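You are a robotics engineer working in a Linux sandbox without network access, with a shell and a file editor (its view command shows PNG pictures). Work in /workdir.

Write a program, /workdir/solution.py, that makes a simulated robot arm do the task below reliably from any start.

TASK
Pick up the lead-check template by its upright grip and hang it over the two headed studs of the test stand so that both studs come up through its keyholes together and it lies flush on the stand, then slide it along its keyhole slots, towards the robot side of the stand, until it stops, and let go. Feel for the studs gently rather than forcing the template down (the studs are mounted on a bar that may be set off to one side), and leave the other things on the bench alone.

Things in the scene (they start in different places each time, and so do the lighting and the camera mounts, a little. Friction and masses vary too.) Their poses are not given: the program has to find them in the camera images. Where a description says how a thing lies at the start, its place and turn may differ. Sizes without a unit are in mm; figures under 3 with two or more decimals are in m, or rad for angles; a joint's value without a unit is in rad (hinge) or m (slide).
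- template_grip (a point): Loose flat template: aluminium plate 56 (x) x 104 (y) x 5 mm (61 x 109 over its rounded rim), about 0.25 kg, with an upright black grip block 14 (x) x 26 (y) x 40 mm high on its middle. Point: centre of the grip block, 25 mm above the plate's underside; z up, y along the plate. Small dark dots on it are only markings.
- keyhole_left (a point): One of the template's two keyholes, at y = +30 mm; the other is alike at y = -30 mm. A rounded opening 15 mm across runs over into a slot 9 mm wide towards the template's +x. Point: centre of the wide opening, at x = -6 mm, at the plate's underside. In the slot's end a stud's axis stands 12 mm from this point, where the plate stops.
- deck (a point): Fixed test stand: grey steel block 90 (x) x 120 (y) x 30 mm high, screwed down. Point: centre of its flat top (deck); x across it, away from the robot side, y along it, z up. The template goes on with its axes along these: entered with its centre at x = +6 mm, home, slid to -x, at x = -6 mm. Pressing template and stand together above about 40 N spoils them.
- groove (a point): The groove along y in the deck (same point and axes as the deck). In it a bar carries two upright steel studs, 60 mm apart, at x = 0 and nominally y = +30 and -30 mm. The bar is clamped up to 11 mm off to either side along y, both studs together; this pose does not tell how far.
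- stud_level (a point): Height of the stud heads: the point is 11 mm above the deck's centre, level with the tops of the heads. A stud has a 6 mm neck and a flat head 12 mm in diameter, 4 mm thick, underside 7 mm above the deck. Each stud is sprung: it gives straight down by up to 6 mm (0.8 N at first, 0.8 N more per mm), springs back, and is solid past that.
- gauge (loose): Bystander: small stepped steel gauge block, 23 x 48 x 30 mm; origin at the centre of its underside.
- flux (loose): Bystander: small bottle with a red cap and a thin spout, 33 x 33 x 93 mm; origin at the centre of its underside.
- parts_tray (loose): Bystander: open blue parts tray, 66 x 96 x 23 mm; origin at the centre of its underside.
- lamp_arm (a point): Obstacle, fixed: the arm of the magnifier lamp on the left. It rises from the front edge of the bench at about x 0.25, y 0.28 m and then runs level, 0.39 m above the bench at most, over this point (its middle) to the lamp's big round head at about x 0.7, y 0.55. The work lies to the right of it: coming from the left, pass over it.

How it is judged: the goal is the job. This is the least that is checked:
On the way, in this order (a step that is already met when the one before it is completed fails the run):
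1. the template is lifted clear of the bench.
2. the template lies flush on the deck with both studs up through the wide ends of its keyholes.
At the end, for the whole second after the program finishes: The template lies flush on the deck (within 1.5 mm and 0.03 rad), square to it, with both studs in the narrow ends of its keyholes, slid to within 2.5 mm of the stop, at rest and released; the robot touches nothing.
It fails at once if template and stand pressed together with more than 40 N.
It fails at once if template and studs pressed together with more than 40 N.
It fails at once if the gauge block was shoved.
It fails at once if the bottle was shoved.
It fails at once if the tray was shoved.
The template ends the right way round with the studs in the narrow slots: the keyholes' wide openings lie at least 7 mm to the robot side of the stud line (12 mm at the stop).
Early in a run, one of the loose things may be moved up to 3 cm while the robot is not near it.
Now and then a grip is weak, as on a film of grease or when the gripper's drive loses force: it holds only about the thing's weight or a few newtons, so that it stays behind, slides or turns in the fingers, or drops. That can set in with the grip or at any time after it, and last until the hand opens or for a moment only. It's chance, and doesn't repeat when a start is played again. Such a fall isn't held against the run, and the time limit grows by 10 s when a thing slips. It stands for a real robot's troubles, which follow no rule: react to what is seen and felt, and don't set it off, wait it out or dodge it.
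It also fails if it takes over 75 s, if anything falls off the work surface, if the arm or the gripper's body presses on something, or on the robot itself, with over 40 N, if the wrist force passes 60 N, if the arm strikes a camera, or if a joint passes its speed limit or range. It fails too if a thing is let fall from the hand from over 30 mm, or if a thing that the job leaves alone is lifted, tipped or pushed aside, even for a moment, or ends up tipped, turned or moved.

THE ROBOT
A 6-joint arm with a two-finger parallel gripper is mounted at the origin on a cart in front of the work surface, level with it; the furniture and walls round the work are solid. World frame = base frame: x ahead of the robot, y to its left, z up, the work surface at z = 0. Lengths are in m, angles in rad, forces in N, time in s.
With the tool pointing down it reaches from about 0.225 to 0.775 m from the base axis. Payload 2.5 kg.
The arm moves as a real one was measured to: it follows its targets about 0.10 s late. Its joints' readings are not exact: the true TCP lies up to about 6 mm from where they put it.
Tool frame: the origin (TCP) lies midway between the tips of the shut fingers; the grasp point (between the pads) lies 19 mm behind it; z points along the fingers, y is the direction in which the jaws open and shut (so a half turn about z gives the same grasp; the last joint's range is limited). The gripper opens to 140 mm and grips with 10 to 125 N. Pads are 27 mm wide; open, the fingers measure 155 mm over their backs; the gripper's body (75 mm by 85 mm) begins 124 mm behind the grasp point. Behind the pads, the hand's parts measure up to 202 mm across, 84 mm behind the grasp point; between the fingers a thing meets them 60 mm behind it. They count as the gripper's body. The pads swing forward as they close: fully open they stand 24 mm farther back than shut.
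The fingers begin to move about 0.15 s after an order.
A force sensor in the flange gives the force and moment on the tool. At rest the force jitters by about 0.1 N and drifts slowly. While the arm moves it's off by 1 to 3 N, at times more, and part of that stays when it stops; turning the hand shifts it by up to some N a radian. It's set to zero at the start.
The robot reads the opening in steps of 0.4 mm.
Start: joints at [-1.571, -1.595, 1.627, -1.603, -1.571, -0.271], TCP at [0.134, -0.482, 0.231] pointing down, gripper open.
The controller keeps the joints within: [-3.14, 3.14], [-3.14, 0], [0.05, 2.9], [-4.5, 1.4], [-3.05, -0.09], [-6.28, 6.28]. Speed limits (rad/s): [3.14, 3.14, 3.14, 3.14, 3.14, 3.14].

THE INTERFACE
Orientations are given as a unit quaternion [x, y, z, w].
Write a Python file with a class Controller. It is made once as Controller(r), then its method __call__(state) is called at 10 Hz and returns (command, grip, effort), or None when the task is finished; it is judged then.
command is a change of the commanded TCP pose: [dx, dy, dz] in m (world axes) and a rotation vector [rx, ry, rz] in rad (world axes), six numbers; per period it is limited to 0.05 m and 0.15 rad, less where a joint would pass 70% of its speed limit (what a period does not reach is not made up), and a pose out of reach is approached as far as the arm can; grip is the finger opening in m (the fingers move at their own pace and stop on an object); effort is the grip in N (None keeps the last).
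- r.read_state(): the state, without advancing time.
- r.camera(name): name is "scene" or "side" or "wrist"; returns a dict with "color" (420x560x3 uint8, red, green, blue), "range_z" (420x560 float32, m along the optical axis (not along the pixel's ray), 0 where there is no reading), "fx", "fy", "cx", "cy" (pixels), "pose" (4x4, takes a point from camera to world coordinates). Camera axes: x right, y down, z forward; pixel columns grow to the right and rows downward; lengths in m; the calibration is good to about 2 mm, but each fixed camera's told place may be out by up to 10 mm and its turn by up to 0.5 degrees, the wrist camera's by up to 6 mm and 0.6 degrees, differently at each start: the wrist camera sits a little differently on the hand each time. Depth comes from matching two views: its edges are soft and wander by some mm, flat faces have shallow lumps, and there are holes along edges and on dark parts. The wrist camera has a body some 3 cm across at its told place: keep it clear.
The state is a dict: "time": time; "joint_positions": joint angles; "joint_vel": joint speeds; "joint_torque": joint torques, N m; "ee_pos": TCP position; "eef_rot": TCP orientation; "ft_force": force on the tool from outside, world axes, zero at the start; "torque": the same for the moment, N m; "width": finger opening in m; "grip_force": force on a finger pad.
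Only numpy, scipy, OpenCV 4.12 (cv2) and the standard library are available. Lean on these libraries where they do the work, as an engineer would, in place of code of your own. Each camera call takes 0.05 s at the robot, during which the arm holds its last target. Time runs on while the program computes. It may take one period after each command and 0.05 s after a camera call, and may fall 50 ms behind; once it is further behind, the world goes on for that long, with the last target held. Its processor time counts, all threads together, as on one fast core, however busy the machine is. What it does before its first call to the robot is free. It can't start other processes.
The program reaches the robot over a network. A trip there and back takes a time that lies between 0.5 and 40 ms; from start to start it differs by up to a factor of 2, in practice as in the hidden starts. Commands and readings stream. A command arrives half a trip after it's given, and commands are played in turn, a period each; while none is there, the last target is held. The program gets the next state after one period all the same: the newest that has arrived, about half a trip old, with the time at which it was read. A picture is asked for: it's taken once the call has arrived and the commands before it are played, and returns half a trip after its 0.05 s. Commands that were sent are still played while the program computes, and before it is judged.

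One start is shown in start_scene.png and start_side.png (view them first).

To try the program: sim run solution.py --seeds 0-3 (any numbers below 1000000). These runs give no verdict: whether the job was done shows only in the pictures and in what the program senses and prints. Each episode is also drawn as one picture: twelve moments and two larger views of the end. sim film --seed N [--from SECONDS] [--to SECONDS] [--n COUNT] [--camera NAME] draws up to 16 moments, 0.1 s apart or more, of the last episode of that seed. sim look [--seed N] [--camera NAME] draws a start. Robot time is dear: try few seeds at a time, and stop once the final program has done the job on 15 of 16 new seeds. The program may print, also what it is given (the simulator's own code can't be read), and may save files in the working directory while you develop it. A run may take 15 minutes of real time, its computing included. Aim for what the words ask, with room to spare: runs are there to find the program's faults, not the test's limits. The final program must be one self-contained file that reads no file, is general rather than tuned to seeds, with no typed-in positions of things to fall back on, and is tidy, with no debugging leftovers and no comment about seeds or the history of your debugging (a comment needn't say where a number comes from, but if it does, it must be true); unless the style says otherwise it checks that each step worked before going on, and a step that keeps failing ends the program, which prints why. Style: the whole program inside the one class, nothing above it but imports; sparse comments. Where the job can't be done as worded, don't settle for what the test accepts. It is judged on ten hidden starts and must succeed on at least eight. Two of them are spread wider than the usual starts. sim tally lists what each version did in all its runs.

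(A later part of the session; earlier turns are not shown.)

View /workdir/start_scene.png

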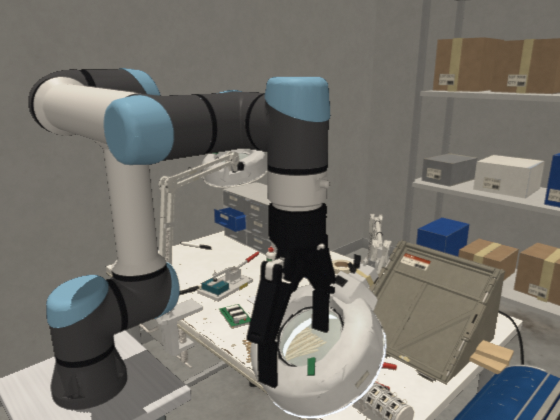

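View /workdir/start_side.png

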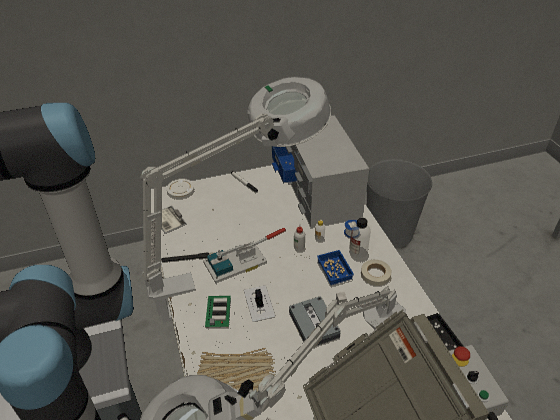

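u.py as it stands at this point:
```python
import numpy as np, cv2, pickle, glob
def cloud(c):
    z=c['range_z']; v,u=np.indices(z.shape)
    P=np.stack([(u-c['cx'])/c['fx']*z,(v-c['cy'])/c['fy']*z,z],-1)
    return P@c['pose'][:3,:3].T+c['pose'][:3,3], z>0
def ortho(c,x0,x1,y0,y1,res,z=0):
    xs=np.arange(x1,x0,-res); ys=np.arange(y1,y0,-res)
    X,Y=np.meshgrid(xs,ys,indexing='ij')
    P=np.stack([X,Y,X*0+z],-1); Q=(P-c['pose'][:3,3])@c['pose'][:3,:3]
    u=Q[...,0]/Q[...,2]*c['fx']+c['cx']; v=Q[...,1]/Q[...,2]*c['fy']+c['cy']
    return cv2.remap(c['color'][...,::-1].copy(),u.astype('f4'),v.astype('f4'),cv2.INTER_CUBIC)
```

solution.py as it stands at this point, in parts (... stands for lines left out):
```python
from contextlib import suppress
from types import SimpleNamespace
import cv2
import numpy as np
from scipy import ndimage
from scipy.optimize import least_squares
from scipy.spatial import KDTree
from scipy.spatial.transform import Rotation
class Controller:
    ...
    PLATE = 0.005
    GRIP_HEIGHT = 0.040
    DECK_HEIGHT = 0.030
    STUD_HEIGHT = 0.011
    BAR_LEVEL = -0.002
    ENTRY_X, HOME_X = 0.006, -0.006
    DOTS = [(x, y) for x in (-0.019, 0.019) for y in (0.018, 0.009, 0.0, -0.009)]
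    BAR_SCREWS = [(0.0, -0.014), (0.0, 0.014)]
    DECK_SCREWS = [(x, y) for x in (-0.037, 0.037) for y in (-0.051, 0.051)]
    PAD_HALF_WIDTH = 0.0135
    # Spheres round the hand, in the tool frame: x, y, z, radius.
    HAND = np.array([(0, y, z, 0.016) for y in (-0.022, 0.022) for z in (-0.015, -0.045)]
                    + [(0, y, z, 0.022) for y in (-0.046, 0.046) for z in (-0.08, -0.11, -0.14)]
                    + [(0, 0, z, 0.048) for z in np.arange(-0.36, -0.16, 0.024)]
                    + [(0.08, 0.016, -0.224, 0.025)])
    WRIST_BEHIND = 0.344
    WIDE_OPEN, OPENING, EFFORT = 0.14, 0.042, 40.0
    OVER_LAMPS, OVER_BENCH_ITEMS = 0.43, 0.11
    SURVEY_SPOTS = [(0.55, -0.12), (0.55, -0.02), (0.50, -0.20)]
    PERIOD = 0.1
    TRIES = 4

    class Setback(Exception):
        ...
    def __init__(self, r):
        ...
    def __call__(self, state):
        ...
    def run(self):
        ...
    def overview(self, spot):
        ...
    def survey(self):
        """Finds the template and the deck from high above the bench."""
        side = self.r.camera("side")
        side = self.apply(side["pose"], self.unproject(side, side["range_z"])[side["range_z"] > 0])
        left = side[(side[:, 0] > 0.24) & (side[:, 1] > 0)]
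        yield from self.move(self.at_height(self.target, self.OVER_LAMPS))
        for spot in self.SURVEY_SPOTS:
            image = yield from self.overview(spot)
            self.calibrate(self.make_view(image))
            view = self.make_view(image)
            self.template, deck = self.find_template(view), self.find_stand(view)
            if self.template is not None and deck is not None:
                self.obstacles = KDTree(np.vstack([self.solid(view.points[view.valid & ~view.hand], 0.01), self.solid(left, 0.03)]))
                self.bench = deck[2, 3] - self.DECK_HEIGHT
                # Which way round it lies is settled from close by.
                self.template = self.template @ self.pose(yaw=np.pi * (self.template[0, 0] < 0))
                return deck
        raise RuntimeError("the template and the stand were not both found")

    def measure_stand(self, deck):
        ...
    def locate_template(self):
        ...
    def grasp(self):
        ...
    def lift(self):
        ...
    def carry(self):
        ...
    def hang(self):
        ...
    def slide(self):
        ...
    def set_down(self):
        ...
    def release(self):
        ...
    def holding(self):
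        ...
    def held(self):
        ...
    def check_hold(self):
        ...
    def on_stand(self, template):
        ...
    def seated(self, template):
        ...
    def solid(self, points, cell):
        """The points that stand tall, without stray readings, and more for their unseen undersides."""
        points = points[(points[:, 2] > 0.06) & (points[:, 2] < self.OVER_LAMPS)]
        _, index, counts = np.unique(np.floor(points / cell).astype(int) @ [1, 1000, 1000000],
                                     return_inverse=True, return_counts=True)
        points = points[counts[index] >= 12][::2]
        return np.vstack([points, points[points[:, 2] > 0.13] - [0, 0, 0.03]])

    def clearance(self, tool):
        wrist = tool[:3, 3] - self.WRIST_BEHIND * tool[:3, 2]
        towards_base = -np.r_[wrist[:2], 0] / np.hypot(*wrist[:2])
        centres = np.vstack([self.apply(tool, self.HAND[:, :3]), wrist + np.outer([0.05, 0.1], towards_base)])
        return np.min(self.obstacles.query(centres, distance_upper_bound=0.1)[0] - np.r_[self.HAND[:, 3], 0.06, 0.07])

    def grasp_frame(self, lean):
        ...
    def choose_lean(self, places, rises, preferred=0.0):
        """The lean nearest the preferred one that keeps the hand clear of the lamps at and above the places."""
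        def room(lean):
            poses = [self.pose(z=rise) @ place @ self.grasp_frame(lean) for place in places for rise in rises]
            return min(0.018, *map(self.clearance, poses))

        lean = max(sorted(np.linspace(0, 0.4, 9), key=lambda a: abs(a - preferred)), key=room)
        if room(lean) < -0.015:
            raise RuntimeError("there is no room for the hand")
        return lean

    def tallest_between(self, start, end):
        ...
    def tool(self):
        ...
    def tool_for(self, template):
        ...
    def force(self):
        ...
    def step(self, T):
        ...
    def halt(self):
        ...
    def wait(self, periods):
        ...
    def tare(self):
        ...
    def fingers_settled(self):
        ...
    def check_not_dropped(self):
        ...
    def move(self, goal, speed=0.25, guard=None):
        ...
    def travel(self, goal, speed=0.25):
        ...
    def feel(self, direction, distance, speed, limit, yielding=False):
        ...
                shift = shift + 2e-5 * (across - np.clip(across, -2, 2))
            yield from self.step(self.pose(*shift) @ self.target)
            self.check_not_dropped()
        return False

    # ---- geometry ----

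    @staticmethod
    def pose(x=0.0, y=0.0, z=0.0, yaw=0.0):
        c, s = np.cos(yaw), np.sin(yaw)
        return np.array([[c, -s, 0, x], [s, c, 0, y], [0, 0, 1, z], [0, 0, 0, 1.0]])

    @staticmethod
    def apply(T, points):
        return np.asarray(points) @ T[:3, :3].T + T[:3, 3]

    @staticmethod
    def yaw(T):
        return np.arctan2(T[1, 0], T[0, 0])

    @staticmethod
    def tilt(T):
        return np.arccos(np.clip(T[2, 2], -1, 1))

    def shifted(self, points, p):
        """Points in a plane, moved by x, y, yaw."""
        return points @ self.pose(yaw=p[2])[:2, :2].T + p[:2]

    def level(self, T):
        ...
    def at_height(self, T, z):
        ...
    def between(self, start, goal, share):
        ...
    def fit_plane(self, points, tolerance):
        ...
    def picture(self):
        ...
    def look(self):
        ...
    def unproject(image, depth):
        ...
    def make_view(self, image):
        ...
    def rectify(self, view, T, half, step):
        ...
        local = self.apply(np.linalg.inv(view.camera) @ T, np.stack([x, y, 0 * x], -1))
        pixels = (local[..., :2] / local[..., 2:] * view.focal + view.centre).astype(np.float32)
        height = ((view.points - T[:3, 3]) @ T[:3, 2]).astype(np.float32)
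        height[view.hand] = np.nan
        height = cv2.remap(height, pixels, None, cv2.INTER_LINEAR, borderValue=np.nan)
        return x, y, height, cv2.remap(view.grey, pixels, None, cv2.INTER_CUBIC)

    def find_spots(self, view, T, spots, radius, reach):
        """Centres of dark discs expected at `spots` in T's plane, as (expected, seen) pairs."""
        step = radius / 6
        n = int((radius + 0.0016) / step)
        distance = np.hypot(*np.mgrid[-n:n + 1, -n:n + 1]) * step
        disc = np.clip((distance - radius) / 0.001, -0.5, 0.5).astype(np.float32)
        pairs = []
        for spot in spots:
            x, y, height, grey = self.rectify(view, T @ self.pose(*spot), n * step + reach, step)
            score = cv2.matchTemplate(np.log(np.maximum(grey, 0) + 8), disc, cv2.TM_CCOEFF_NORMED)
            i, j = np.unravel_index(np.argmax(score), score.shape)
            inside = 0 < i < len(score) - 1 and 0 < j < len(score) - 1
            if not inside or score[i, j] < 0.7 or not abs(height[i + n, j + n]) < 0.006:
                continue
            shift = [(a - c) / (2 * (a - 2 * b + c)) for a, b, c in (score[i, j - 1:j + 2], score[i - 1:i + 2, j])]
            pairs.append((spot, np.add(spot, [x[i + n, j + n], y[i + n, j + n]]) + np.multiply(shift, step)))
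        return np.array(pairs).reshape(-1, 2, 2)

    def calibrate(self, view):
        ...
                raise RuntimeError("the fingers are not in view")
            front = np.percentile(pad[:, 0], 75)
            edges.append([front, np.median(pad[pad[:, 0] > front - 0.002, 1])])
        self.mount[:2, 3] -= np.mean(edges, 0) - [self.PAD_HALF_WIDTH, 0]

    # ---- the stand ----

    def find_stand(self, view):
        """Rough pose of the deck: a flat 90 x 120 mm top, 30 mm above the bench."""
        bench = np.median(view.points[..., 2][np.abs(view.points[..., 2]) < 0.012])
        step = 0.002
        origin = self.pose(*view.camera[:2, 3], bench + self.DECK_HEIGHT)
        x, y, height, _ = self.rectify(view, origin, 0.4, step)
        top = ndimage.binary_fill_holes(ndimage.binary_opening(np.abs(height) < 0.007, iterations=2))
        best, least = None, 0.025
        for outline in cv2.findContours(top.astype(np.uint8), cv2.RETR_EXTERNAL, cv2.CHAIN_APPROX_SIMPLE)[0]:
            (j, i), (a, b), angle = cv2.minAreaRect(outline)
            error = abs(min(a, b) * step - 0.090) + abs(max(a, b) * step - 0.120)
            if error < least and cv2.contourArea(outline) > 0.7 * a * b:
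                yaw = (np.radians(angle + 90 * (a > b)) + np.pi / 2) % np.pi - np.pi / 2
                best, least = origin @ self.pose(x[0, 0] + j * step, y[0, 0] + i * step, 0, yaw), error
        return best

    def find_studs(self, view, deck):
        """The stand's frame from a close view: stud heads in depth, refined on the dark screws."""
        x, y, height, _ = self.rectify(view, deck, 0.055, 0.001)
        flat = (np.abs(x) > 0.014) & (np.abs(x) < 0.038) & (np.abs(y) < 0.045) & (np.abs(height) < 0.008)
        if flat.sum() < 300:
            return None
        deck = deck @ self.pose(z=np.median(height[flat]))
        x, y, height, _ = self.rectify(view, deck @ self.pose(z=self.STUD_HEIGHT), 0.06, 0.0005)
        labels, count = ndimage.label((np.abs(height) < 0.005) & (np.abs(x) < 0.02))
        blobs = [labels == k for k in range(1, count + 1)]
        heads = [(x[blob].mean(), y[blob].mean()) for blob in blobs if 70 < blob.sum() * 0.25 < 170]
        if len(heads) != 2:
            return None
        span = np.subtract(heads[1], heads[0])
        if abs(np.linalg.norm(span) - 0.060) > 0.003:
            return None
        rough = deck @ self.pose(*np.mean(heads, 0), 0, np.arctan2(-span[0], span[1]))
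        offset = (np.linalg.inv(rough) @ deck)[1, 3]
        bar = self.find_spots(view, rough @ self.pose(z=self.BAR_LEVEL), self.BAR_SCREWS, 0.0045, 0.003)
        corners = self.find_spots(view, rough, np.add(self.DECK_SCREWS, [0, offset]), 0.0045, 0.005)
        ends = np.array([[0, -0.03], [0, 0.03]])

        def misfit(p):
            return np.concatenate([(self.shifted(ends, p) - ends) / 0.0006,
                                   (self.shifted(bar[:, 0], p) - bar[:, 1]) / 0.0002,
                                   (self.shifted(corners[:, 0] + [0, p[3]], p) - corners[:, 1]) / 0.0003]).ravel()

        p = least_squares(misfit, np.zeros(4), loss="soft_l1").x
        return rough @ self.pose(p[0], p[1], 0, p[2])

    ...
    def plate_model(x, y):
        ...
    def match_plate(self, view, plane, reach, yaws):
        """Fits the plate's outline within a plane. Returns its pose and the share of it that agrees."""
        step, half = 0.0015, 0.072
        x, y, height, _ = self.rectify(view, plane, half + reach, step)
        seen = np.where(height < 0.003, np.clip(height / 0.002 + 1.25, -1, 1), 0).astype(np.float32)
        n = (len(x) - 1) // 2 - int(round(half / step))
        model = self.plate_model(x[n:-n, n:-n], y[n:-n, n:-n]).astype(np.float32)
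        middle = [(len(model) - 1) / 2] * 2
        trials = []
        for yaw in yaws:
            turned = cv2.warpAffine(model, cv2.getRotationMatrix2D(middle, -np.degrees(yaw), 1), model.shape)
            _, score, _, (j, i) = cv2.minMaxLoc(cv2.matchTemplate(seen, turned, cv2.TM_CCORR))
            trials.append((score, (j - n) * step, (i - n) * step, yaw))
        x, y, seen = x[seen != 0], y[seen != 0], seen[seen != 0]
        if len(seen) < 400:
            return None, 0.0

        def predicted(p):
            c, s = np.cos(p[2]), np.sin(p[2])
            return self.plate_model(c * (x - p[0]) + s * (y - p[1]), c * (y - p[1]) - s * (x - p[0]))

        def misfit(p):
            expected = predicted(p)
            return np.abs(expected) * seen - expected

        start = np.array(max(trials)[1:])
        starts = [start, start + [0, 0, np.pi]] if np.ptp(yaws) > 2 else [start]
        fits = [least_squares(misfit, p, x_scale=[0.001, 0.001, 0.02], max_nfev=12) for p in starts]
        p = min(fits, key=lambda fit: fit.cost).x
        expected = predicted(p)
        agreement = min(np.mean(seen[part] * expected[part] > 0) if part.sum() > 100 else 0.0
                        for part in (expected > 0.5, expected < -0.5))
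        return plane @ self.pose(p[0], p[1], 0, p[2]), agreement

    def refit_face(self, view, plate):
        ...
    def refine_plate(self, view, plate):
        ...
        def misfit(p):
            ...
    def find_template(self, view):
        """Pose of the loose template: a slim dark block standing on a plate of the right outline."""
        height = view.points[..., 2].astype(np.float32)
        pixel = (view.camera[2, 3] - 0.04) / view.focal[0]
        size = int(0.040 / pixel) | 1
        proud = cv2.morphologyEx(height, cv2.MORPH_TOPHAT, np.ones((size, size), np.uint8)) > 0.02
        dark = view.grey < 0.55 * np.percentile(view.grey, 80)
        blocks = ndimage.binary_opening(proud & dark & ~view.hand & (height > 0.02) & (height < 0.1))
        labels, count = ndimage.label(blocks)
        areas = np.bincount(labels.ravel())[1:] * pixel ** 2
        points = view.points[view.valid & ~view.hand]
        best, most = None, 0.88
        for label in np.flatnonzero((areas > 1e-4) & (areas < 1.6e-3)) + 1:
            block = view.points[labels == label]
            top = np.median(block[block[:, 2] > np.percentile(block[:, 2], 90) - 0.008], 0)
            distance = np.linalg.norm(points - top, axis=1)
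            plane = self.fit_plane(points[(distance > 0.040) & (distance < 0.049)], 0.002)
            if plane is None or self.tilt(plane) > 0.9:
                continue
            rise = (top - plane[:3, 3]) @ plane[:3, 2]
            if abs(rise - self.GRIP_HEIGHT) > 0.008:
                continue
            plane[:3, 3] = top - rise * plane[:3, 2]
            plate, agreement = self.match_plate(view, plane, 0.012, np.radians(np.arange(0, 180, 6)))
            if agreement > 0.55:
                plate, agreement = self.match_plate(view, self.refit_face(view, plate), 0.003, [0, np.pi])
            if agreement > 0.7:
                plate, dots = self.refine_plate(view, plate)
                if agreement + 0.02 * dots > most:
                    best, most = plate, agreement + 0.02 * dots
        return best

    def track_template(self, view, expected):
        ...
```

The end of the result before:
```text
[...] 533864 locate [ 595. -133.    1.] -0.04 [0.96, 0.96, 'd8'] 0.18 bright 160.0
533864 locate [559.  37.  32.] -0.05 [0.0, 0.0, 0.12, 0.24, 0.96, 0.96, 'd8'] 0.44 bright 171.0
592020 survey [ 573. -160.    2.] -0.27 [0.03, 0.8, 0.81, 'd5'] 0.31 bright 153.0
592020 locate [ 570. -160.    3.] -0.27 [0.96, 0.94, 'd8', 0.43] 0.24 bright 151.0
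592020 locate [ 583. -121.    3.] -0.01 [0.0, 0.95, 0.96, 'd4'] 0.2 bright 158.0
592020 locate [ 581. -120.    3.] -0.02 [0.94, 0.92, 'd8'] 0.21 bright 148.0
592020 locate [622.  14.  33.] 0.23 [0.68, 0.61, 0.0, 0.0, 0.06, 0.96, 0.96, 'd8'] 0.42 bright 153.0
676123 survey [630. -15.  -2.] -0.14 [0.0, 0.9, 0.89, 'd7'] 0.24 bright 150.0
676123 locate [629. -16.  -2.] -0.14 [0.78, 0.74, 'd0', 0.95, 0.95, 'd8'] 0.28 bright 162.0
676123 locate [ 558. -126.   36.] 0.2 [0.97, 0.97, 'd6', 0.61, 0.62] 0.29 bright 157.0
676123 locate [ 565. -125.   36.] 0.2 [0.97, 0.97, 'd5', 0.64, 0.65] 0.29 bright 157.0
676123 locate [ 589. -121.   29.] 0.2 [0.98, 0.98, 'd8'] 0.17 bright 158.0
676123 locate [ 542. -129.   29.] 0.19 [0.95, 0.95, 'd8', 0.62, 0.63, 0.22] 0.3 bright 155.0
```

```bash
cd /workdir; cat > a8.py <<'E'
from u import *
from solution import Controller
class C(Controller):
    def __init__(s): s.rng=np.random.default_rng(0)
out=[]
for f in ['d/r_1799214592020.pkl','d/r_1799214387677.pkl','d/r_1799214676123.pkl']:
    d=pickle.load(open(f,'rb')); c=C(); c.mount=d['mount']; c.told_mount=d['told']
    v=c.make_view(d['images'][0][2]); T=c.find_template(v)
    x,y,h,g=c.rectify(v,T,.075,.0003)
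    H=cv2.applyColorMap(np.clip((np.nan_to_num(h,nan=1)+.008)/.012*255,0,255).astype('u1'),cv2.COLORMAP_TURBO)
    out.append(np.vstack([cv2.cvtColor(np.clip(g*1.3,0,255).astype('u1'),cv2.COLOR_GRAY2BGR)[::-1],H[::-1]]))
cv2.imwrite('o1.png',np.hstack(out))
E
python3 a8.py
```

View /workdir/o1.png

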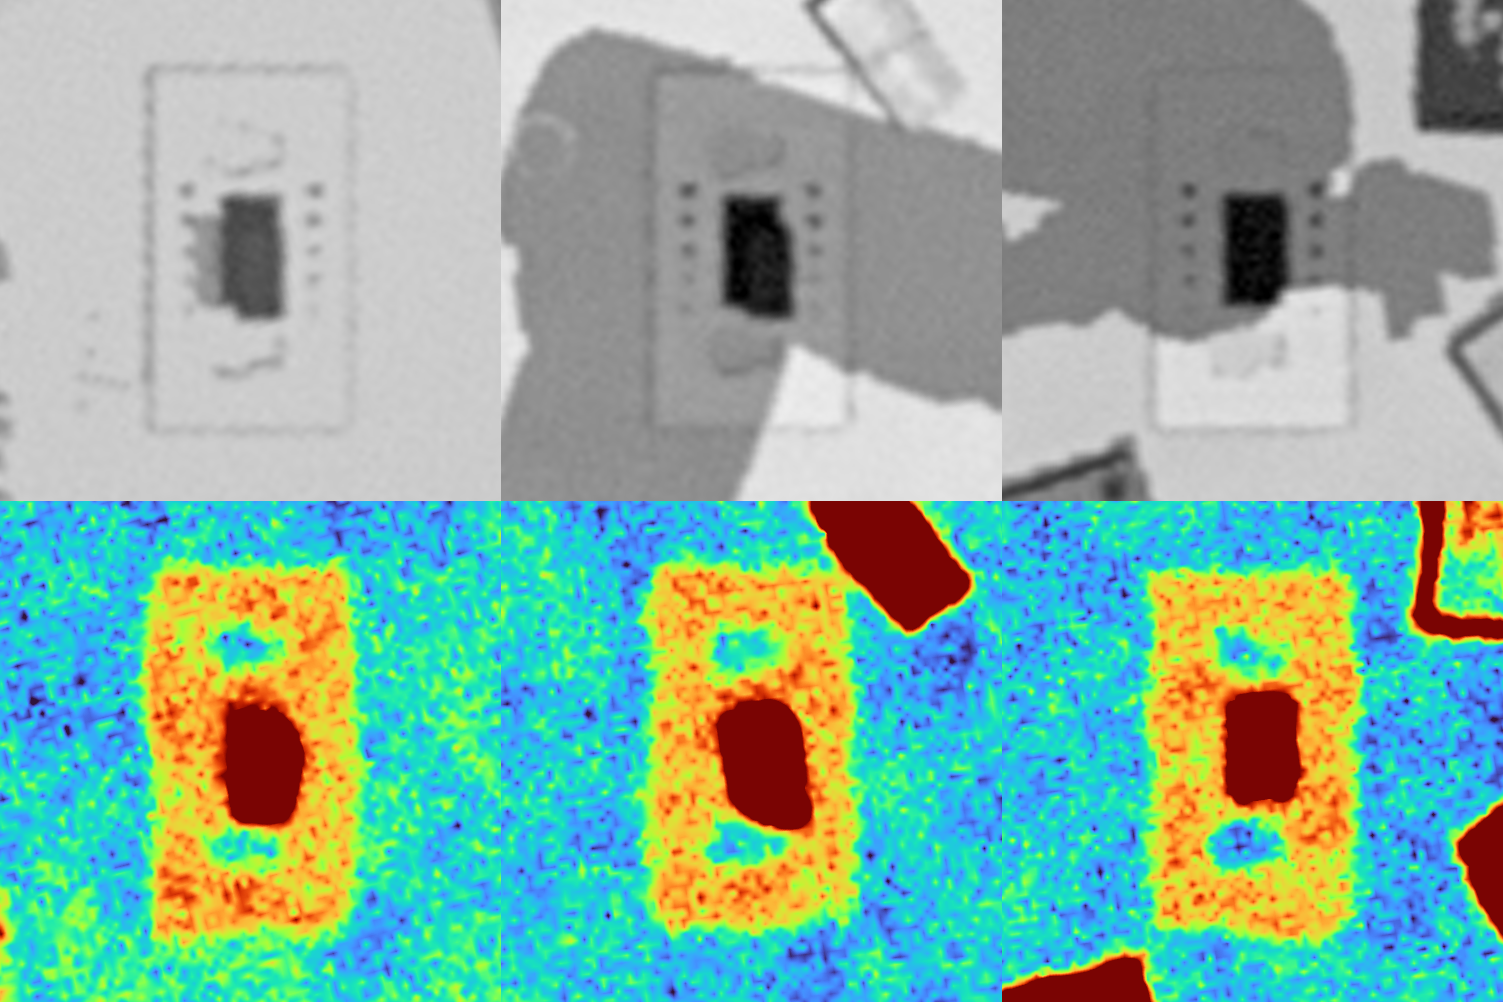

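```bash
cd /workdir; python3 - <<'E'
s=open('solution.py').read()
def rep(a,b):
    global s
    assert s.count(a)==1,(s.count(a),a); s=s.replace(a,b)
def between(a,b,new):
    global s
    i=s.index(a); j=s.index(b); s=s[:i]+new+s[j:]
between("    def find_stand","    def find_studs",'''    def find_stand(self, view):
        """Rough pose of the deck: a flat 90 x 120 mm top, 30 mm above the bench."""
        bench = np.median(view.points[..., 2][np.abs(view.points[..., 2]) < 0.012])
        origin = self.pose(*view.camera[:2, 3], bench + self.DECK_HEIGHT)
        step = 0.002
        _, _, height, _ = self.rectify(view, origin, 0.36, step)
        seen = (np.abs(height) < 0.005).astype(np.float32) - (height < -0.008)
        x, y = np.meshgrid(*[np.arange(-48, 49) * step] * 2)
        rim = np.maximum(np.abs(x) - 0.045, np.abs(y) - 0.060)
        model = (rim < 0).astype(np.float32) - ((rim > 0.002) & (rim < 0.016))
        score, x, y, yaw = self.best_match(seen, model, step, np.radians(np.arange(-60, 61, 3)))
        return origin @ self.pose(x, y, 0, yaw) if score > 0.65 * np.abs(model).sum() else None

''')
rep('''    def find_spots(self''','''    @staticmethod
    def best_match(seen, model, step, yaws):
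        """Score, x, y and yaw of the best place for a model on a grid; both are centred on their origins."""
        middle, margin = [(len(model) - 1) / 2] * 2, (len(seen) - len(model)) / 2
        trials = []
        for yaw in yaws:
            turned = cv2.warpAffine(model, cv2.getRotationMatrix2D(middle, -np.degrees(yaw), 1), model.shape)
            _, score, _, (j, i) = cv2.minMaxLoc(cv2.matchTemplate(seen, turned, cv2.TM_CCORR))
            trials.append((score, (j - margin) * step, (i - margin) * step, yaw))
        return max(trials)

    def find_spots(self''')
between("        middle = [(len(model) - 1) / 2] * 2\n        trials","        x, y, seen = x[seen","        start = np.array(self.best_match(seen, model, step, yaws)[1:])\n")
rep("        start = np.array(max(trials)[1:])\n","")
rep("0.55 * np.percentile","0.7 * np.percentile")
rep("None, 0.88","None, 0.86")
rep('''            if agreement > 0.7:
                plate, dots = self.refine_plate(view, plate)
                if agreement + 0.02 * dots > most:
                    best, most = plate, agreement + 0.02 * dots''','''            if agreement > 0.65:
                plate, dots = self.refine_plate(view, plate)
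                score = agreement + 0.04 * min(dots, 5)
                if score > most:
                    best, most = plate, score''')
open('solution.py','w').write(s)
E
cat > off2.py <<'E'
from u import *
import time
from solution import Controller
class C(Controller):
    def __init__(s): s.rng=np.random.default_rng(0)
    def best_match(s,seen,model,step,yaws):
        r=Controller.best_match(seen,model,step,yaws)
        if step==.002:
            z=seen.copy(); n=len(z)//2; cv2.circle(z,(int(n+r[1]/step),int(n+r[2]/step)),40,-1,-1)
            s.sc=(round(r[0]/abs(model).sum(),2),round(Controller.best_match(z,model,step,yaws)[0]/abs(model).sum(),2))
        return r
for f in sorted(glob.glob('d/r_*')):
    d=pickle.load(open(f,'rb')); c=C(); c.mount=d['mount']; c.told_mount=d['told']
    if d['stand'] is None: continue
    v=c.make_view(d['images'][0][2]); t=time.time(); D=c.find_stand(v); t=time.time()-t; E=np.linalg.inv(d['stand'])@D
    T=c.find_template(v)
    print(c.sc,(E[:3,3]*1000).round(1),round(c.yaw(E),3),round(t,2),(T[:3,3]*1000).round())
E
OMP_NUM_THREADS=1 python3 off2.py
sed "s/__MODE__/0.05/" x_fault.py > x.py; python3 mkdev.py x.py; sim run dev.py --seeds 10 | grep -v "slide feel"
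sed "s/__MODE__/0.115/" x_fault.py > x.py; python3 mkdev.py x.py; sim run dev.py --seeds 11,35 | grep -v "slide feel"
```

```text
(np.float32(0.87), np.float32(0.19)) [ 3.3  5.8 -0.1] 0.023 0.15 [600.  31.   1.]
(np.float32(0.86), np.float32(0.18)) [ 4.4 -3.9  0.2] 0.021 0.18 [567.   5.   3.]
(np.float32(0.85), np.float32(0.19)) [ 2.4 -3.4  1.9] -0.006 0.18 [582. -23.   7.]
(np.float32(0.84), np.float32(0.19)) [1.7 4.5 1.5] -0.002 0.15 [589.  40.   2.]
(np.float32(0.84), np.float32(0.18)) [ 1.8 -8.7  0.1] 0.003 0.15 [ 554. -172.   -1.]
(np.float32(0.86), np.float32(0.2)) [ 3.5 -5.4  0.1] -0.022 0.13 [656.  10.  -4.]
(np.float32(0.85), np.float32(0.18)) [ 1.8 -6.9  1.2] 0.01 0.12 [ 643. -149.    7.]
(np.float32(0.85), np.float32(0.19)) [3.5 0.7 0.2] 0.017 0.15 [570.  -6.   2.]
(np.float32(0.84), np.float32(0.19)) [ 2.5 -2.   1.6] -0.01 0.17 [530. -58.  -0.]
(np.float32(0.84), np.float32(0.17)) [-0.2 -7.2  1.8] 0.007 0.14 [ 642. -191.    4.]
(np.float32(0.86), np.float32(0.18)) [ 5.5 -9.2  1.3] 0.02 0.13 [474.  -3.   1.]
(np.float32(0.84), np.float32(0.16)) [2.3 7.1 1.6] -0.004 0.13 [ 638. -154.    5.]
(np.float32(0.87), np.float32(0.18)) [ 0.2 -5.4 -0.9] -0.002 0.14 [ 598. -133.    1.]
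(np.float32(0.88), np.float32(0.17)) [ 2.5 -9.9  0. ] 0.031 0.17 [ 573. -160.    2.]
(np.float32(0.86), np.float32(0.18)) [ 4.5 -8.4  0.5] 0.016 0.13 [630. -15.  -2.]
seed 10: ran (39.54 s, 1.03 s of it while the program computed)
  peaks (forces smoothed over 0.04 s; joint_speed as a share of its limit): {'wrist_N': 7.89, 'joint_speed': 0.34}
  printed:
    5.8 template 629.95 -14.94 -1.57 | 0.003 -0.004 -0.135 [0.74, 0.76, 0.0, 0.9, 0.89] 7
    8.8 studs 547.40 -128.13 23.58 | 0.000 0.000 0.193 [2, 2] mount [ 7.  -0.2  0. ]
    10.6 template 629.40 -16.39 -1.63 | -0.003 0.001 -0.136 [0.36, 0.71, 0.75, 0.95, 0.94] 8
    14.2 grasp held -0.59 0.27 0.11 | -0.002 -0.001 -0.000 :: 629.02 -16.08 -1.32 | -0.002 -0.001 -0.136 [0.98] 5 w 12.5 gf 41
    15.5 lift held 0.01 0.01 -0.02 | -0.002 -0.003 0.000 :: 628.66 -15.99 12.22 | -0.002 -0.002 -0.136 [1.0] 5 w 12.5 gf 41
    17.2 INJECT drop
    17.5 s: the template has left the fingers
    19.8 template on stand 9.90 -0.41 12.14 | -0.000 0.262 -0.001 [0.97, 0.97, 0.62, 0.62] 6
    23.4 grasp held -0.60 -0.06 -0.05 | 0.007 0.000 0.003 :: on stand 9.04 -0.55 12.59 | 0.007 0.262 0.002 [0.99] 5 w 12.5 gf 41
    24.7 lift held 0.06 -0.04 -0.11 | 0.007 -0.002 -0.001 :: on stand 12.87 -0.43 25.45 | 0.008 0.260 0.001 [0.98] 5 w 12.5 gf 40
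    25.9 carry held -0.01 0.02 0.10 | 0.005 -0.001 0.001 :: on stand 5.80 0.10 45.96 | 0.005 -0.001 0.000 [0.99] 5 w 12.5 gf 40
    27.3 hang held 0.02 -0.01 -0.03 | 0.006 -0.003 0.000 :: on stand 5.86 0.10 17.75 | 0.006 -0.003 0.000 [0.99] 5 w 12.5 gf 40
    29.5 hang feel False [ 0.2 -0.2  0.3] on stand 6.00 0.00 14.00 | -0.000 0.000 -0.000
    30.8 hang feel False [-0.1 -0.1  0.3] on stand 6.00 0.00 6.50 | -0.000 0.000 -0.000
    31.7 hang feel True [-0.6  0.9  4. ] on stand 6.02 -0.02 5.17 | -0.000 -0.000 0.000
    32.0 hang held -0.01 -0.10 0.04 | 0.002 -0.002 -0.001 :: on stand 6.05 -0.19 5.25 | 0.001 -0.002 -0.001 [0.98] 5 w 12.5 gf 41
    37.9 template on stand -5.34 -0.24 5.01 | 0.001 -0.003 -0.002 [0.95, 0.95, 0.63, 0.64, 0.24] 8
    The template is home.
    min clearance (100, 'carry')
    d/r_1799214837949.pkl
seed 10 drawn, picture: /workdir/pics/film_24_10.png
1 run
seed 11: ran (41.57 s, 1.3 s of it while the program computed)
  peaks (forces smoothed over 0.04 s; joint_speed as a share of its limit): {'wrist_N': 7.35, 'joint_speed': 0.26}
  printed:
    5.8 template 537.65 -97.36 0.26 | 0.003 0.001 0.048 [0.67, 0.71, 0.0, 0.87, 0.9] 7
    8.8 studs 528.15 24.22 24.84 | 0.000 0.000 -0.164 [2, 2] mount [ 8.5 -4.   0. ]
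    10.5 template 535.79 -96.37 -0.27 | -0.000 -0.004 0.054 [0.94, 0.93, 0.72, 0.66] 0
    14.2 grasp held -0.86 0.36 0.01 | 0.001 0.002 -0.001 :: 535.06 -96.09 -0.09 | 0.001 0.001 0.053 [0.97] 5 w 12.5 gf 41
    15.4 lift held 0.08 0.05 0.02 | -0.000 -0.001 0.000 :: 534.71 -95.87 13.49 | 0.000 -0.001 0.053 [0.99] 5 w 12.5 gf 40
    16.6 INJECT drop
    16.9 s: the template has left the fingers
    19.2 template 532.73 -105.66 -0.16 | -0.005 0.005 -0.376 [0.78, 0.64, 0.0, 0.93, 0.95, 0.03] 5
    20.6 template 531.67 -105.32 -0.24 | -0.003 0.001 -0.376 [0.0, 0.96, 0.95, 0.52] 8
    24.1 grasp held -0.85 0.27 -0.01 | -0.002 0.002 -0.001 :: 531.19 -104.84 -0.03 | -0.002 0.001 -0.377 [0.98] 5 w 12.5 gf 41
    25.3 lift held 0.02 -0.02 -0.03 | -0.004 -0.001 -0.000 :: 530.73 -104.64 13.45 | -0.004 0.000 -0.378 [0.99] 5 w 12.5 gf 40
    27.5 carry held 0.02 0.01 0.05 | -0.003 -0.000 0.001 :: on stand 5.75 0.06 45.76 | -0.003 0.000 0.001 [0.98] 5 w 12.5 gf 40
    29.0 hang held -0.02 -0.01 -0.04 | -0.003 -0.002 -0.001 :: on stand 5.69 0.02 17.68 | -0.003 -0.001 -0.001 [0.99] 5 w 12.5 gf 40
    31.1 hang feel False [0.4 0.1 0. ] on stand 6.00 0.00 14.00 | 0.000 0.000 -0.000
    32.4 hang feel False [-0.  -0.3 -0.1] on stand 6.00 0.00 6.50 | 0.000 0.000 -0.000
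    33.3 hang feel True [-0.7  0.3  4.7] on stand 5.85 0.02 5.02 | -0.000 0.000 0.000
    33.6 hang held -0.02 0.01 0.03 | -0.003 0.002 0.000 :: on stand 5.84 0.04 5.08 | -0.003 0.002 0.000 [0.97] 5 w 12.5 gf 41
    39.9 template on stand -5.89 -0.10 4.95 | -0.006 0.000 -0.001 [0.0, 0.0, 0.96, 0.93, 0.42] 8
    The template is home.
    min clearance (100, 'carry')
    d/r_1799214888032.pkl
seed 35: ran (41.72 s, 1.14 s of it while the program computed)
  peaks (forces smoothed over 0.04 s; joint_speed as a share of its limit): {'wrist_N': 6.27, 'joint_speed': 0.29}
  printed:
    5.8 template 639.88 -178.03 0.36 | -0.007 0.003 -0.313 [0.79, 0.77, 0.07, 0.02, 0.94, 0.95, 0.34] 7
    5.8 lean 0.35 [-4, 99] [9, 18]
    9.0 studs 567.46 10.89 22.77 | 0.000 0.000 0.231 [2, 2] mount [ 6.9 -5.1  0. ]
    9.0 lean 0.40 [0] [18]
    11.0 template 635.83 -181.60 -1.95 | -0.006 0.016 -0.317 [0.95, 0.95] 8
    11.0 lean 0.40 [-3, 99] [11, 14]
    14.8 grasp held -0.65 0.29 -0.65 | -0.003 0.008 0.001 :: 635.50 -181.23 -2.29 | -0.003 0.008 -0.316 [0.99] 7 w 12.5 gf 41
    16.1 lift held 0.01 0.10 0.08 | -0.005 0.005 -0.000 :: 635.20 -180.90 11.21 | -0.005 0.006 -0.316 [0.99] 6 w 12.5 gf 41
    17.9 INJECT drop
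    18.2 s: the template has left the fingers
    19.9 lean 0.35 [99] [99]
    20.6 template on stand 4.11 -70.02 -1.55 | 0.469 0.019 0.009 [0.01, 0.84, 0.84] 5
    20.6 lean 0.35 [99] [99]
    21.6 template on stand 3.27 -69.95 -1.94 | 0.470 0.012 -0.004 [0.85, 0.84] 2
    21.6 lean 0.35 [27, 99] [99, 25]
    25.1 grasp held -0.07 2.59 -0.08 | 0.006 -0.002 0.005 :: on stand 3.32 -67.68 -0.69 | 0.476 0.008 -0.000 [0.98] 7 w 12.5 gf 41
    26.4 lift held -0.01 -0.08 -0.07 | 0.007 -0.007 0.003 :: on stand 3.21 -73.90 11.36 | 0.477 0.002 -0.000 [0.99] 7 w 12.5 gf 41
    27.9 carry held -0.02 0.08 0.05 | 0.006 -0.006 -0.001 :: on stand 5.83 0.29 45.80 | 0.007 -0.006 -0.001 [0.98] 7 w 12.5 gf 41
    29.4 hang held -0.01 0.05 0.06 | 0.006 -0.005 -0.001 :: on stand 5.83 0.17 17.81 | 0.006 -0.005 -0.001 [1.0] 7 w 12.5 gf 41
    31.6 hang feel False [ 0.4 -0.2  0.1] on stand 6.00 0.00 14.00 | -0.000 0.000 0.000
    32.9 hang feel False [-0.   0.  -0.1] on stand 6.00 0.00 6.50 | -0.000 0.000 0.000
    33.6 hang feel True [-1.   0.7  4.5] on stand 6.05 -0.05 5.44 | -0.000 -0.000 0.000
    34.0 hang held -0.05 -0.16 -0.10 | 0.005 -0.003 0.000 :: on stand 6.02 -0.26 5.41 | 0.005 -0.003 0.000 [0.98] 7 w 12.5 gf 41
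    39.1 lean 0.35 [99] [99]
    40.1 template on stand -5.67 0.19 5.06 | -0.003 0.011 -0.003 [0.0, 0.18, 0.95, 0.93] 7
    The template is home.
    min clearance (11, 'carry')
    d/r_1799214889358.pkl
seed 11 drawn, picture: /workdir/pics/film_26_11.png
seed 35 drawn, picture: /workdir/pics/film_26_35.png
2 run
```

```bash
cd /workdir; cat > a9.py <<'E'
from u import *
from solution import Controller
from scipy.spatial import KDTree
class C(Controller):
    def __init__(s): pass
d=pickle.load(open('d/r_1799214889358.pkl','rb')); c=C(); c.obstacles=KDTree(d['obs'])
for yaw in (-.35,0,.35):
  for rises in ([0,.04,.07],[0,.04],[0]):
    print('yaw',yaw,rises,'room at lean 0/.2/.4/.55')
    for x in (.60,.64,.68):
        print('  x',x,' | '.join(' '.join('%3d'%min(99,1000*min(c.clearance(c.pose(x,y,r,yaw)@c.grasp_frame(l)) for r in rises)) for l in (0,.2,.4,.55)) for y in (-.14,-.17,-.20,-.23)))
print('left')
for x in (.48,.54,.6,.66):
    print('  x',x,' | '.join(' '.join('%3d'%min(99,1000*min(c.clearance(c.pose(x,y,r+.03,.1)@c.grasp_frame(l)) for r in (0,.04,.07))) for l in (0,.2,.3,.4)) for y in (0,.03,.06,.09)))
P=d['obs']
im=np.zeros((800,1000,3),'u1')
for p in P[np.argsort(P[:,2])]:
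    cv2.circle(im,(int((.5-p[1])*1000),int((1-p[0])*1000)),1,tuple(int(a) for a in cv2.applyColorMap(np.uint8([[min(p[2]/.43,1)*255]]),cv2.COLORMAP_TURBO)[0,0]),-1)
for t in d['trace']: p=t[2][:3,3]; cv2.circle(im,(int((.5-p[1])*1000),int((1-p[0])*1000)),1,(255,255,255))
cv2.imwrite('o2.png',im)
E
python3 a9.py; sim film --seed 35 --from 9 --to 34 --n 12 --camera side
```

View /workdir/o2.png

```text
yaw -0.35 [0, 0.04, 0.07] room at lean 0/.2/.4/.55
  x 0.6  49  56  63  68 |  25  33  39  43 |   1   9  16  20 | -17 -11  -5   0
  x 0.64  25  32  39  42 |   0   9  15  21 | -21 -12  -4  -2 | -34 -16 -16 -15
  x 0.68   0   6  13  19 | -21 -14  -9  -6 | -32 -16 -20 -18 | -44 -41 -24 -12
yaw -0.35 [0, 0.04] room at lean 0/.2/.4/.55
  x 0.6  49  56  64  68 |  25  36  41  46 |   1  12  21  26 | -16  -8   0   6
  x 0.64  25  32  39  42 |   0   9  15  21 | -21  -9  -2  -2 | -34 -16 -16 -14
  x 0.68   0   6  13  19 | -21 -14  -9  -6 | -32 -16 -20 -18 | -44 -41 -24 -12
yaw -0.35 [0] room at lean 0/.2/.4/.55
  x 0.6  49  61  68  72 |  26  38  49  54 |   6  16  27  35 |  -6  -1   7  15
  x 0.64  25  33  41  45 |   0  12  20  25 | -21  -9   0   6 | -34 -16 -16 -10
  x 0.68   0   8  17  19 | -20 -12  -4   2 | -32 -16 -19 -18 | -44 -41 -24 -12
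yaw 0 [0, 0.04, 0.07] room at lean 0/.2/.4/.55
  x 0.6  59  70  99  99 |  36  47  56  63 |  13  23  33  40 |  -9   1  10  17
  x 0.64  36  46  55  61 |  12  22  33  40 | -10   0  10  16 | -34 -19 -12  -7
  x 0.68   9  21  31  33 | -11  -2   6  11 | -32 -20 -14  -7 | -44 -32 -17 -18
yaw 0 [0, 0.04] room at lean 0/.2/.4/.55
  x 0.6  59  70  99  99 |  36  48  57  65 |  13  27  37  44 |  -9   4  19  25
  x 0.64  36  46  55  62 |  12  22  33  40 | -10   0  10  16 | -34 -18  -4   1
  x 0.68   9  21  31  33 | -11  -2   6  13 | -32 -20 -14  -7 | -44 -32 -17 -18
yaw 0 [0] room at lean 0/.2/.4/.55
  x 0.6  59  75  99  99 |  36  54  65  72 |  14  33  49  56 |  -6  11  29  38
  x 0.64  36  47  56  64 |  13  26  35  43 | -10   6  18  24 | -34 -14   3   8
  x 0.68   9  23  31  33 | -11   0  10  19 | -32 -17  -5   2 | -44 -32 -17 -18
yaw 0.35 [0, 0.04, 0.07] room at lean 0/.2/.4/.55
  x 0.6  73  99  99  99 |  36  63  74  78 |  15  39  48  49 |  -7  16  18  19
  x 0.64  36  62  66  67 |  14  39  47  47 | -10  16  28  36 | -34  -6   5  11
  x 0.68  15  37  39  39 | -10  13  17  17 | -32  -9   3   3 | -44 -27 -19 -10
yaw 0.35 [0, 0.04] room at lean 0/.2/.4/.55
  x 0.6  73  99  99  99 |  36  63  76  78 |  15  42  48  49 |  -7  18  18  19
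  x 0.64  36  62  74  74 |  14  39  51  59 | -10  16  28  36 | -34  -6   8  17
  x 0.68  15  37  46  48 | -10  13  25  32 | -32  -9   3  12 | -44 -27 -19 -10
yaw 0.35 [0] room at lean 0/.2/.4/.55
  x 0.6  73  99  99  99 |  36  71  99  99 |  15  42  57  57 |  -6  23  30  33
  x 0.64  36  63  75  99 |  14  41  53  62 | -10  20  35  43 | -34  -6  22  29
  x 0.68  15  39  46  52 | -10  14  27  36 | -32  -5   7  17 | -44 -27  -7   0
left
  x 0.48  99  99  15  -4 |  99  19   0 -15 |  66   5 -11 -35 |  27  -6 -30 -56
  x 0.54  99  99  99  13 |  99  99  15  -8 |  76  19  -5 -26 |  58   0 -22 -38
  x 0.6  99  99  99  62 |  82  67  48  34 |  53  38  19   8 |  24  11  -4 -19
  x 0.66  99  99  99  69 |  99  74  57  39 |  56  47  31  13 |  26  23   9 -13
picture: /workdir/pics/part_0_35.png
```

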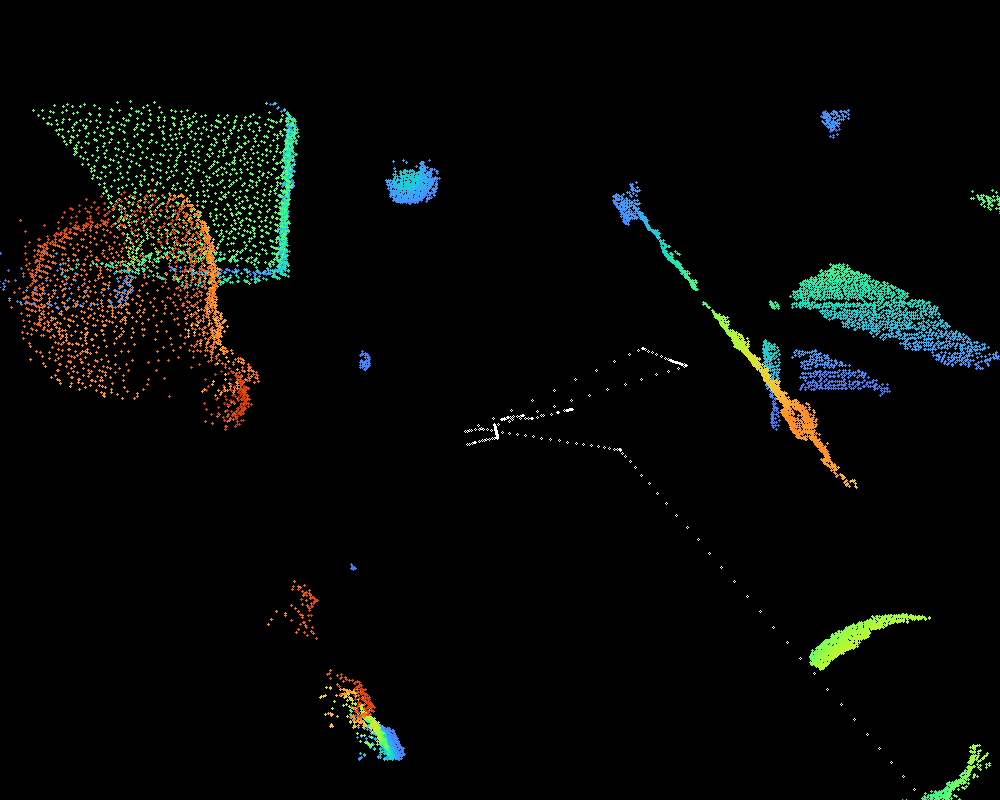

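```bash
cd /workdir; python3 - <<'E'
s=open('solution.py').read()
def rep(a,b):
    global s
    assert s.count(a)==1,(s.count(a),a); s=s.replace(a,b)
def between(a,b,new):
    global s
    i=s.index(a); j=s.index(b); s=s[:i]+new+s[j:]
between("    HAND = ","    WRIST_BEHIND",'''    HAND = np.array([(0, side * y, z, 0.017) for side in (-1, 1) for y, z in
                     [(0.02, -0.015), (0.02, -0.045), (0.034, -0.075), (0.041, -0.1), (0.045, -0.125), (0.045, -0.145)]]
                    + [(0, 0, z, 0.048) for z in np.arange(-0.36, -0.16, 0.024)]
                    + [(0.08, 0.016, -0.224, 0.025)])
''')
between('''        side = self.r.camera("side")''','''        yield from self.move(self.at_height(self.target, self.OVER_LAMPS))''',"        left = self.left_obstacles()\n")
rep("KDTree(np.vstack([self.solid(view.points[view.valid & ~view.hand], 0.01), self.solid(left, 0.02 + 0.01)]))" if 0 else "KDTree(np.vstack([self.solid(view.points[view.valid & ~view.hand], 0.01), self.solid(left, 0.03)]))","KDTree(np.vstack([self.solid(view.points[view.valid & ~view.hand], 0.01), left]))")
rep('''    def clearance(self''','''    def left_obstacles(self):
        """What stands ahead of the robot on the left, where the wrist camera's survey does not reach."""
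        image = self.r.camera("side")
        points = self.apply(image["pose"], self.unproject(image, image["range_z"])[image["range_z"] > 0])
        points = self.solid(points[(points[:, 0] > 0.26) & (points[:, 1] > 0.05)], 0.03)
        # The lamp's thin level arm shows only in pieces: join them up.
        high = points[points[:, 2] > 0.33]
        if len(high) < 10:
            return points
        outline = high[ConvexHull(high[:, :2]).simplices]
        return np.vstack([points, np.linspace(outline[:, 0], outline[:, 1], 30).reshape(-1, 3)])

    def clearance(self''')
rep("import KDTree","import ConvexHull, KDTree")
rep("room(lean) < -0.015","room(lean) < -0.012")
open('solution.py','w').write(s)
E
cat > a10.py <<'E'
from u import *
from solution import Controller
class R:
    def camera(s,n): return s.d[n]
class C(Controller):
    def __init__(s): s.r=R()
out=[]
for f in sorted(glob.glob('d/start*')):
    c=C(); c.r.d=pickle.load(open(f,'rb')); P=c.left_obstacles()
    im=np.zeros((800,450,3),'u1')
    for p in P[np.argsort(P[:,2])]:
        cv2.circle(im,(int((.45-p[1])*1000),int((1-p[0])*1000)),1,tuple(int(a) for a in cv2.applyColorMap(np.uint8([[min(p[2]/.43,1)*255]]),cv2.COLORMAP_TURBO)[0,0]),-1)
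    out.append(im)
cv2.imwrite('o2.png',np.hstack(out))
E
python3 a10.py
cat > x_loose.py <<'E'
    PH=__PH__
    done=False; loose=False
    def __call__(s,st):
        out=super().__call__(st)
        if out is None: return out
        if not s.done and s.phase==s.PH and (s.PH=='lift' or s.on_stand(s.held())[2,3]<.019):
            s.done=s.loose=True; s.say('INJECT loose')
        if s.phase=='release': s.loose=False
        return (out[0],.0148,out[2]) if s.loose else out
E
sed "s/__PH__/'lift'/" x_loose.py > x.py; python3 mkdev.py x.py; sim run dev.py --seeds 12 | grep -v "slide feel"
sed "s/__PH__/'hang'/" x_loose.py > x.py; python3 mkdev.py x.py; sim run dev.py --seeds 35 
```

View /workdir/o2.png

```text
seed 12: ran (42.59 s, 1.21 s of it while the program computed)
  peaks (forces smoothed over 0.04 s; joint_speed as a share of its limit): {'wrist_N': 6.7, 'joint_speed': 0.26}
  printed:
    5.8 template 518.02 -37.13 6.80 | 0.001 0.002 0.057 [0.0, 0.95, 0.94, 0.14] 8
    8.9 studs 637.03 -103.07 30.72 | 0.000 0.000 -0.175 [2, 2] mount [ 2.9 -3.   0. ]
    10.7 template 516.59 -35.70 6.02 | -0.001 -0.001 0.060 [0.97, 0.96, 0.58, 0.68] 0
    14.4 grasp held -0.19 0.33 -0.07 | -0.000 0.000 -0.001 :: 516.58 -35.45 6.15 | -0.001 -0.000 0.059 [0.97] 5 w 12.1 gf 42
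    14.4 INJECT loose
    15.6 lift held 0.09 -0.00 -13.80 | -0.000 0.004 -0.002 :: 516.46 -35.38 6.15 | -0.000 0.004 0.057 [0.99] 5 w 14.7 gf 0
    15.6 s: the template slipped as it was lifted
    19.1 set_down feel False [ 0.  -0.2  1.2] 516.48 -35.38 -14.93 | 0.000 0.000 0.057
    21.6 template 517.09 -35.59 6.01 | 0.001 -0.000 0.058 [0.97, 0.96, 0.66, 0.67] 0
    25.2 grasp held -0.20 0.29 -0.10 | 0.001 0.002 -0.002 :: 517.06 -35.38 6.11 | 0.000 0.001 0.056 [0.97] 5 w 12.1 gf 42
    26.4 lift held 0.05 -0.01 -0.01 | 0.000 -0.001 -0.000 :: 516.71 -35.25 19.70 | 0.000 -0.000 0.056 [0.99] 5 w 12.1 gf 41
    28.7 carry held -0.01 0.03 -0.02 | 0.001 -0.002 0.001 :: on stand 5.78 0.06 45.67 | 0.001 -0.001 0.001 [0.98] 5 w 12.1 gf 41
    30.1 hang held -0.02 -0.01 -0.05 | 0.001 -0.002 -0.000 :: on stand 5.77 0.03 17.67 | 0.001 -0.001 -0.000 [0.99] 5 w 12.1 gf 41
    32.3 hang feel False [-0.2 -0.2  0.4] on stand 6.00 -0.00 14.00 | -0.000 0.000 -0.000
    33.6 hang feel False [-0.  -0.1 -0.2] on stand 6.00 -0.00 6.50 | -0.000 0.000 -0.000
    34.6 hang feel True [-0.6  0.2  4.5] on stand 5.99 -0.01 5.00 | -0.000 -0.000 -0.000
    34.9 hang held -0.04 -0.06 0.02 | -0.000 0.002 -0.000 :: on stand 5.93 -0.08 5.05 | -0.000 0.002 -0.000 [0.97] 5 w 12.1 gf 41
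    41.0 template on stand -5.63 -0.16 5.07 | -0.002 0.004 -0.000 [0.97, 0.96, 0.0] 8
    The template is home.
    min clearance (63, 'hang')
    d/r_1799215336895.pkl
seed 12 drawn, picture: /workdir/pics/film_27_12.png
1 run
seed 35: ran (35.66 s, 1.25 s of it while the program computed)
  peaks (forces smoothed over 0.04 s; joint_speed as a share of its limit): {'wrist_N': 6.14, 'joint_speed': 0.26}
  printed:
    5.8 template 639.88 -178.03 0.36 | -0.007 0.003 -0.313 [0.79, 0.77, 0.07, 0.02, 0.94, 0.95, 0.34] 7
    5.8 lean 0.25 [1, 99] [18, 25]
    9.2 studs 567.56 11.44 22.95 | 0.000 0.000 0.232 [2, 2] mount [ 6.9 -5.1  0. ]
    9.2 lean 0.25 [12] [23]
    11.4 template 636.21 -180.92 -1.82 | -0.007 0.010 -0.318 [0.95, 0.94] 8
    11.4 lean 0.30 [2, 99] [20, 19]
    15.0 grasp held -0.59 0.05 -0.70 | 0.000 0.007 0.001 :: 635.88 -180.77 -2.23 | 0.000 0.006 -0.317 [0.97] 7 w 12.5 gf 41
    16.2 lift held 0.07 0.05 0.11 | -0.004 0.006 -0.001 :: 635.60 -180.54 11.32 | -0.004 0.006 -0.318 [1.0] 7 w 12.5 gf 41
    19.0 carry held 0.02 0.02 0.03 | -0.003 0.003 0.003 :: on stand 5.87 0.14 45.79 | -0.003 0.003 0.003 [0.99] 7 w 12.5 gf 41
    20.0 INJECT loose
    20.5 hang held -0.18 0.07 -13.10 | -0.003 0.012 0.001 :: on stand 5.81 0.08 4.90 | -0.003 0.012 0.001 [0.98] 7 w 14.7 gf 0
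    21.3 hang held -0.14 -0.09 -13.20 | -0.002 0.012 0.001 :: on stand 5.86 -0.09 4.80 | -0.002 0.012 0.001 [0.97] 8 w 14.7 gf 0
    22.2 hang held -0.07 -0.13 -13.29 | 0.000 0.010 0.003 :: on stand 5.93 -0.12 4.71 | 0.000 0.010 0.003 [0.98] 8 w 14.7 gf 0
    22.2 s: the template keeps slipping in the fingers
    24.0 lean 0.25 [99] [50]
    24.6 template on stand 6.38 0.11 5.04 | -0.003 0.005 0.005 [0.0, 0.14, 0.95, 0.92] 8
    24.6 lean 0.25 [99] [54]
    27.9 grasp held -0.57 0.15 -0.28 | -0.002 0.006 0.002 :: on stand 6.03 0.17 5.02 | -0.002 0.006 0.007 [0.96] 7 w 12.5 gf 41
    29.9 slide feel False [ 0.9 -0.1 -0.5] on stand -4.00 0.26 4.76 | -0.000 0.000 0.007
    31.8 slide feel True [ 5.8  0.2 -4.1] on stand -6.62 0.22 5.15 | -0.000 -0.002 0.007
    33.0 lean 0.25 [99] [48]
    34.0 template on stand -5.37 0.07 5.09 | -0.004 0.008 0.012 [0.0, 0.0, 0.13, 0.95, 0.94] 8
    The template is home.
    min clearance (20, 'carry')
    d/r_1799215384404.pkl
seed 35 drawn, picture: /workdir/pics/film_28_35.png
1 run
```

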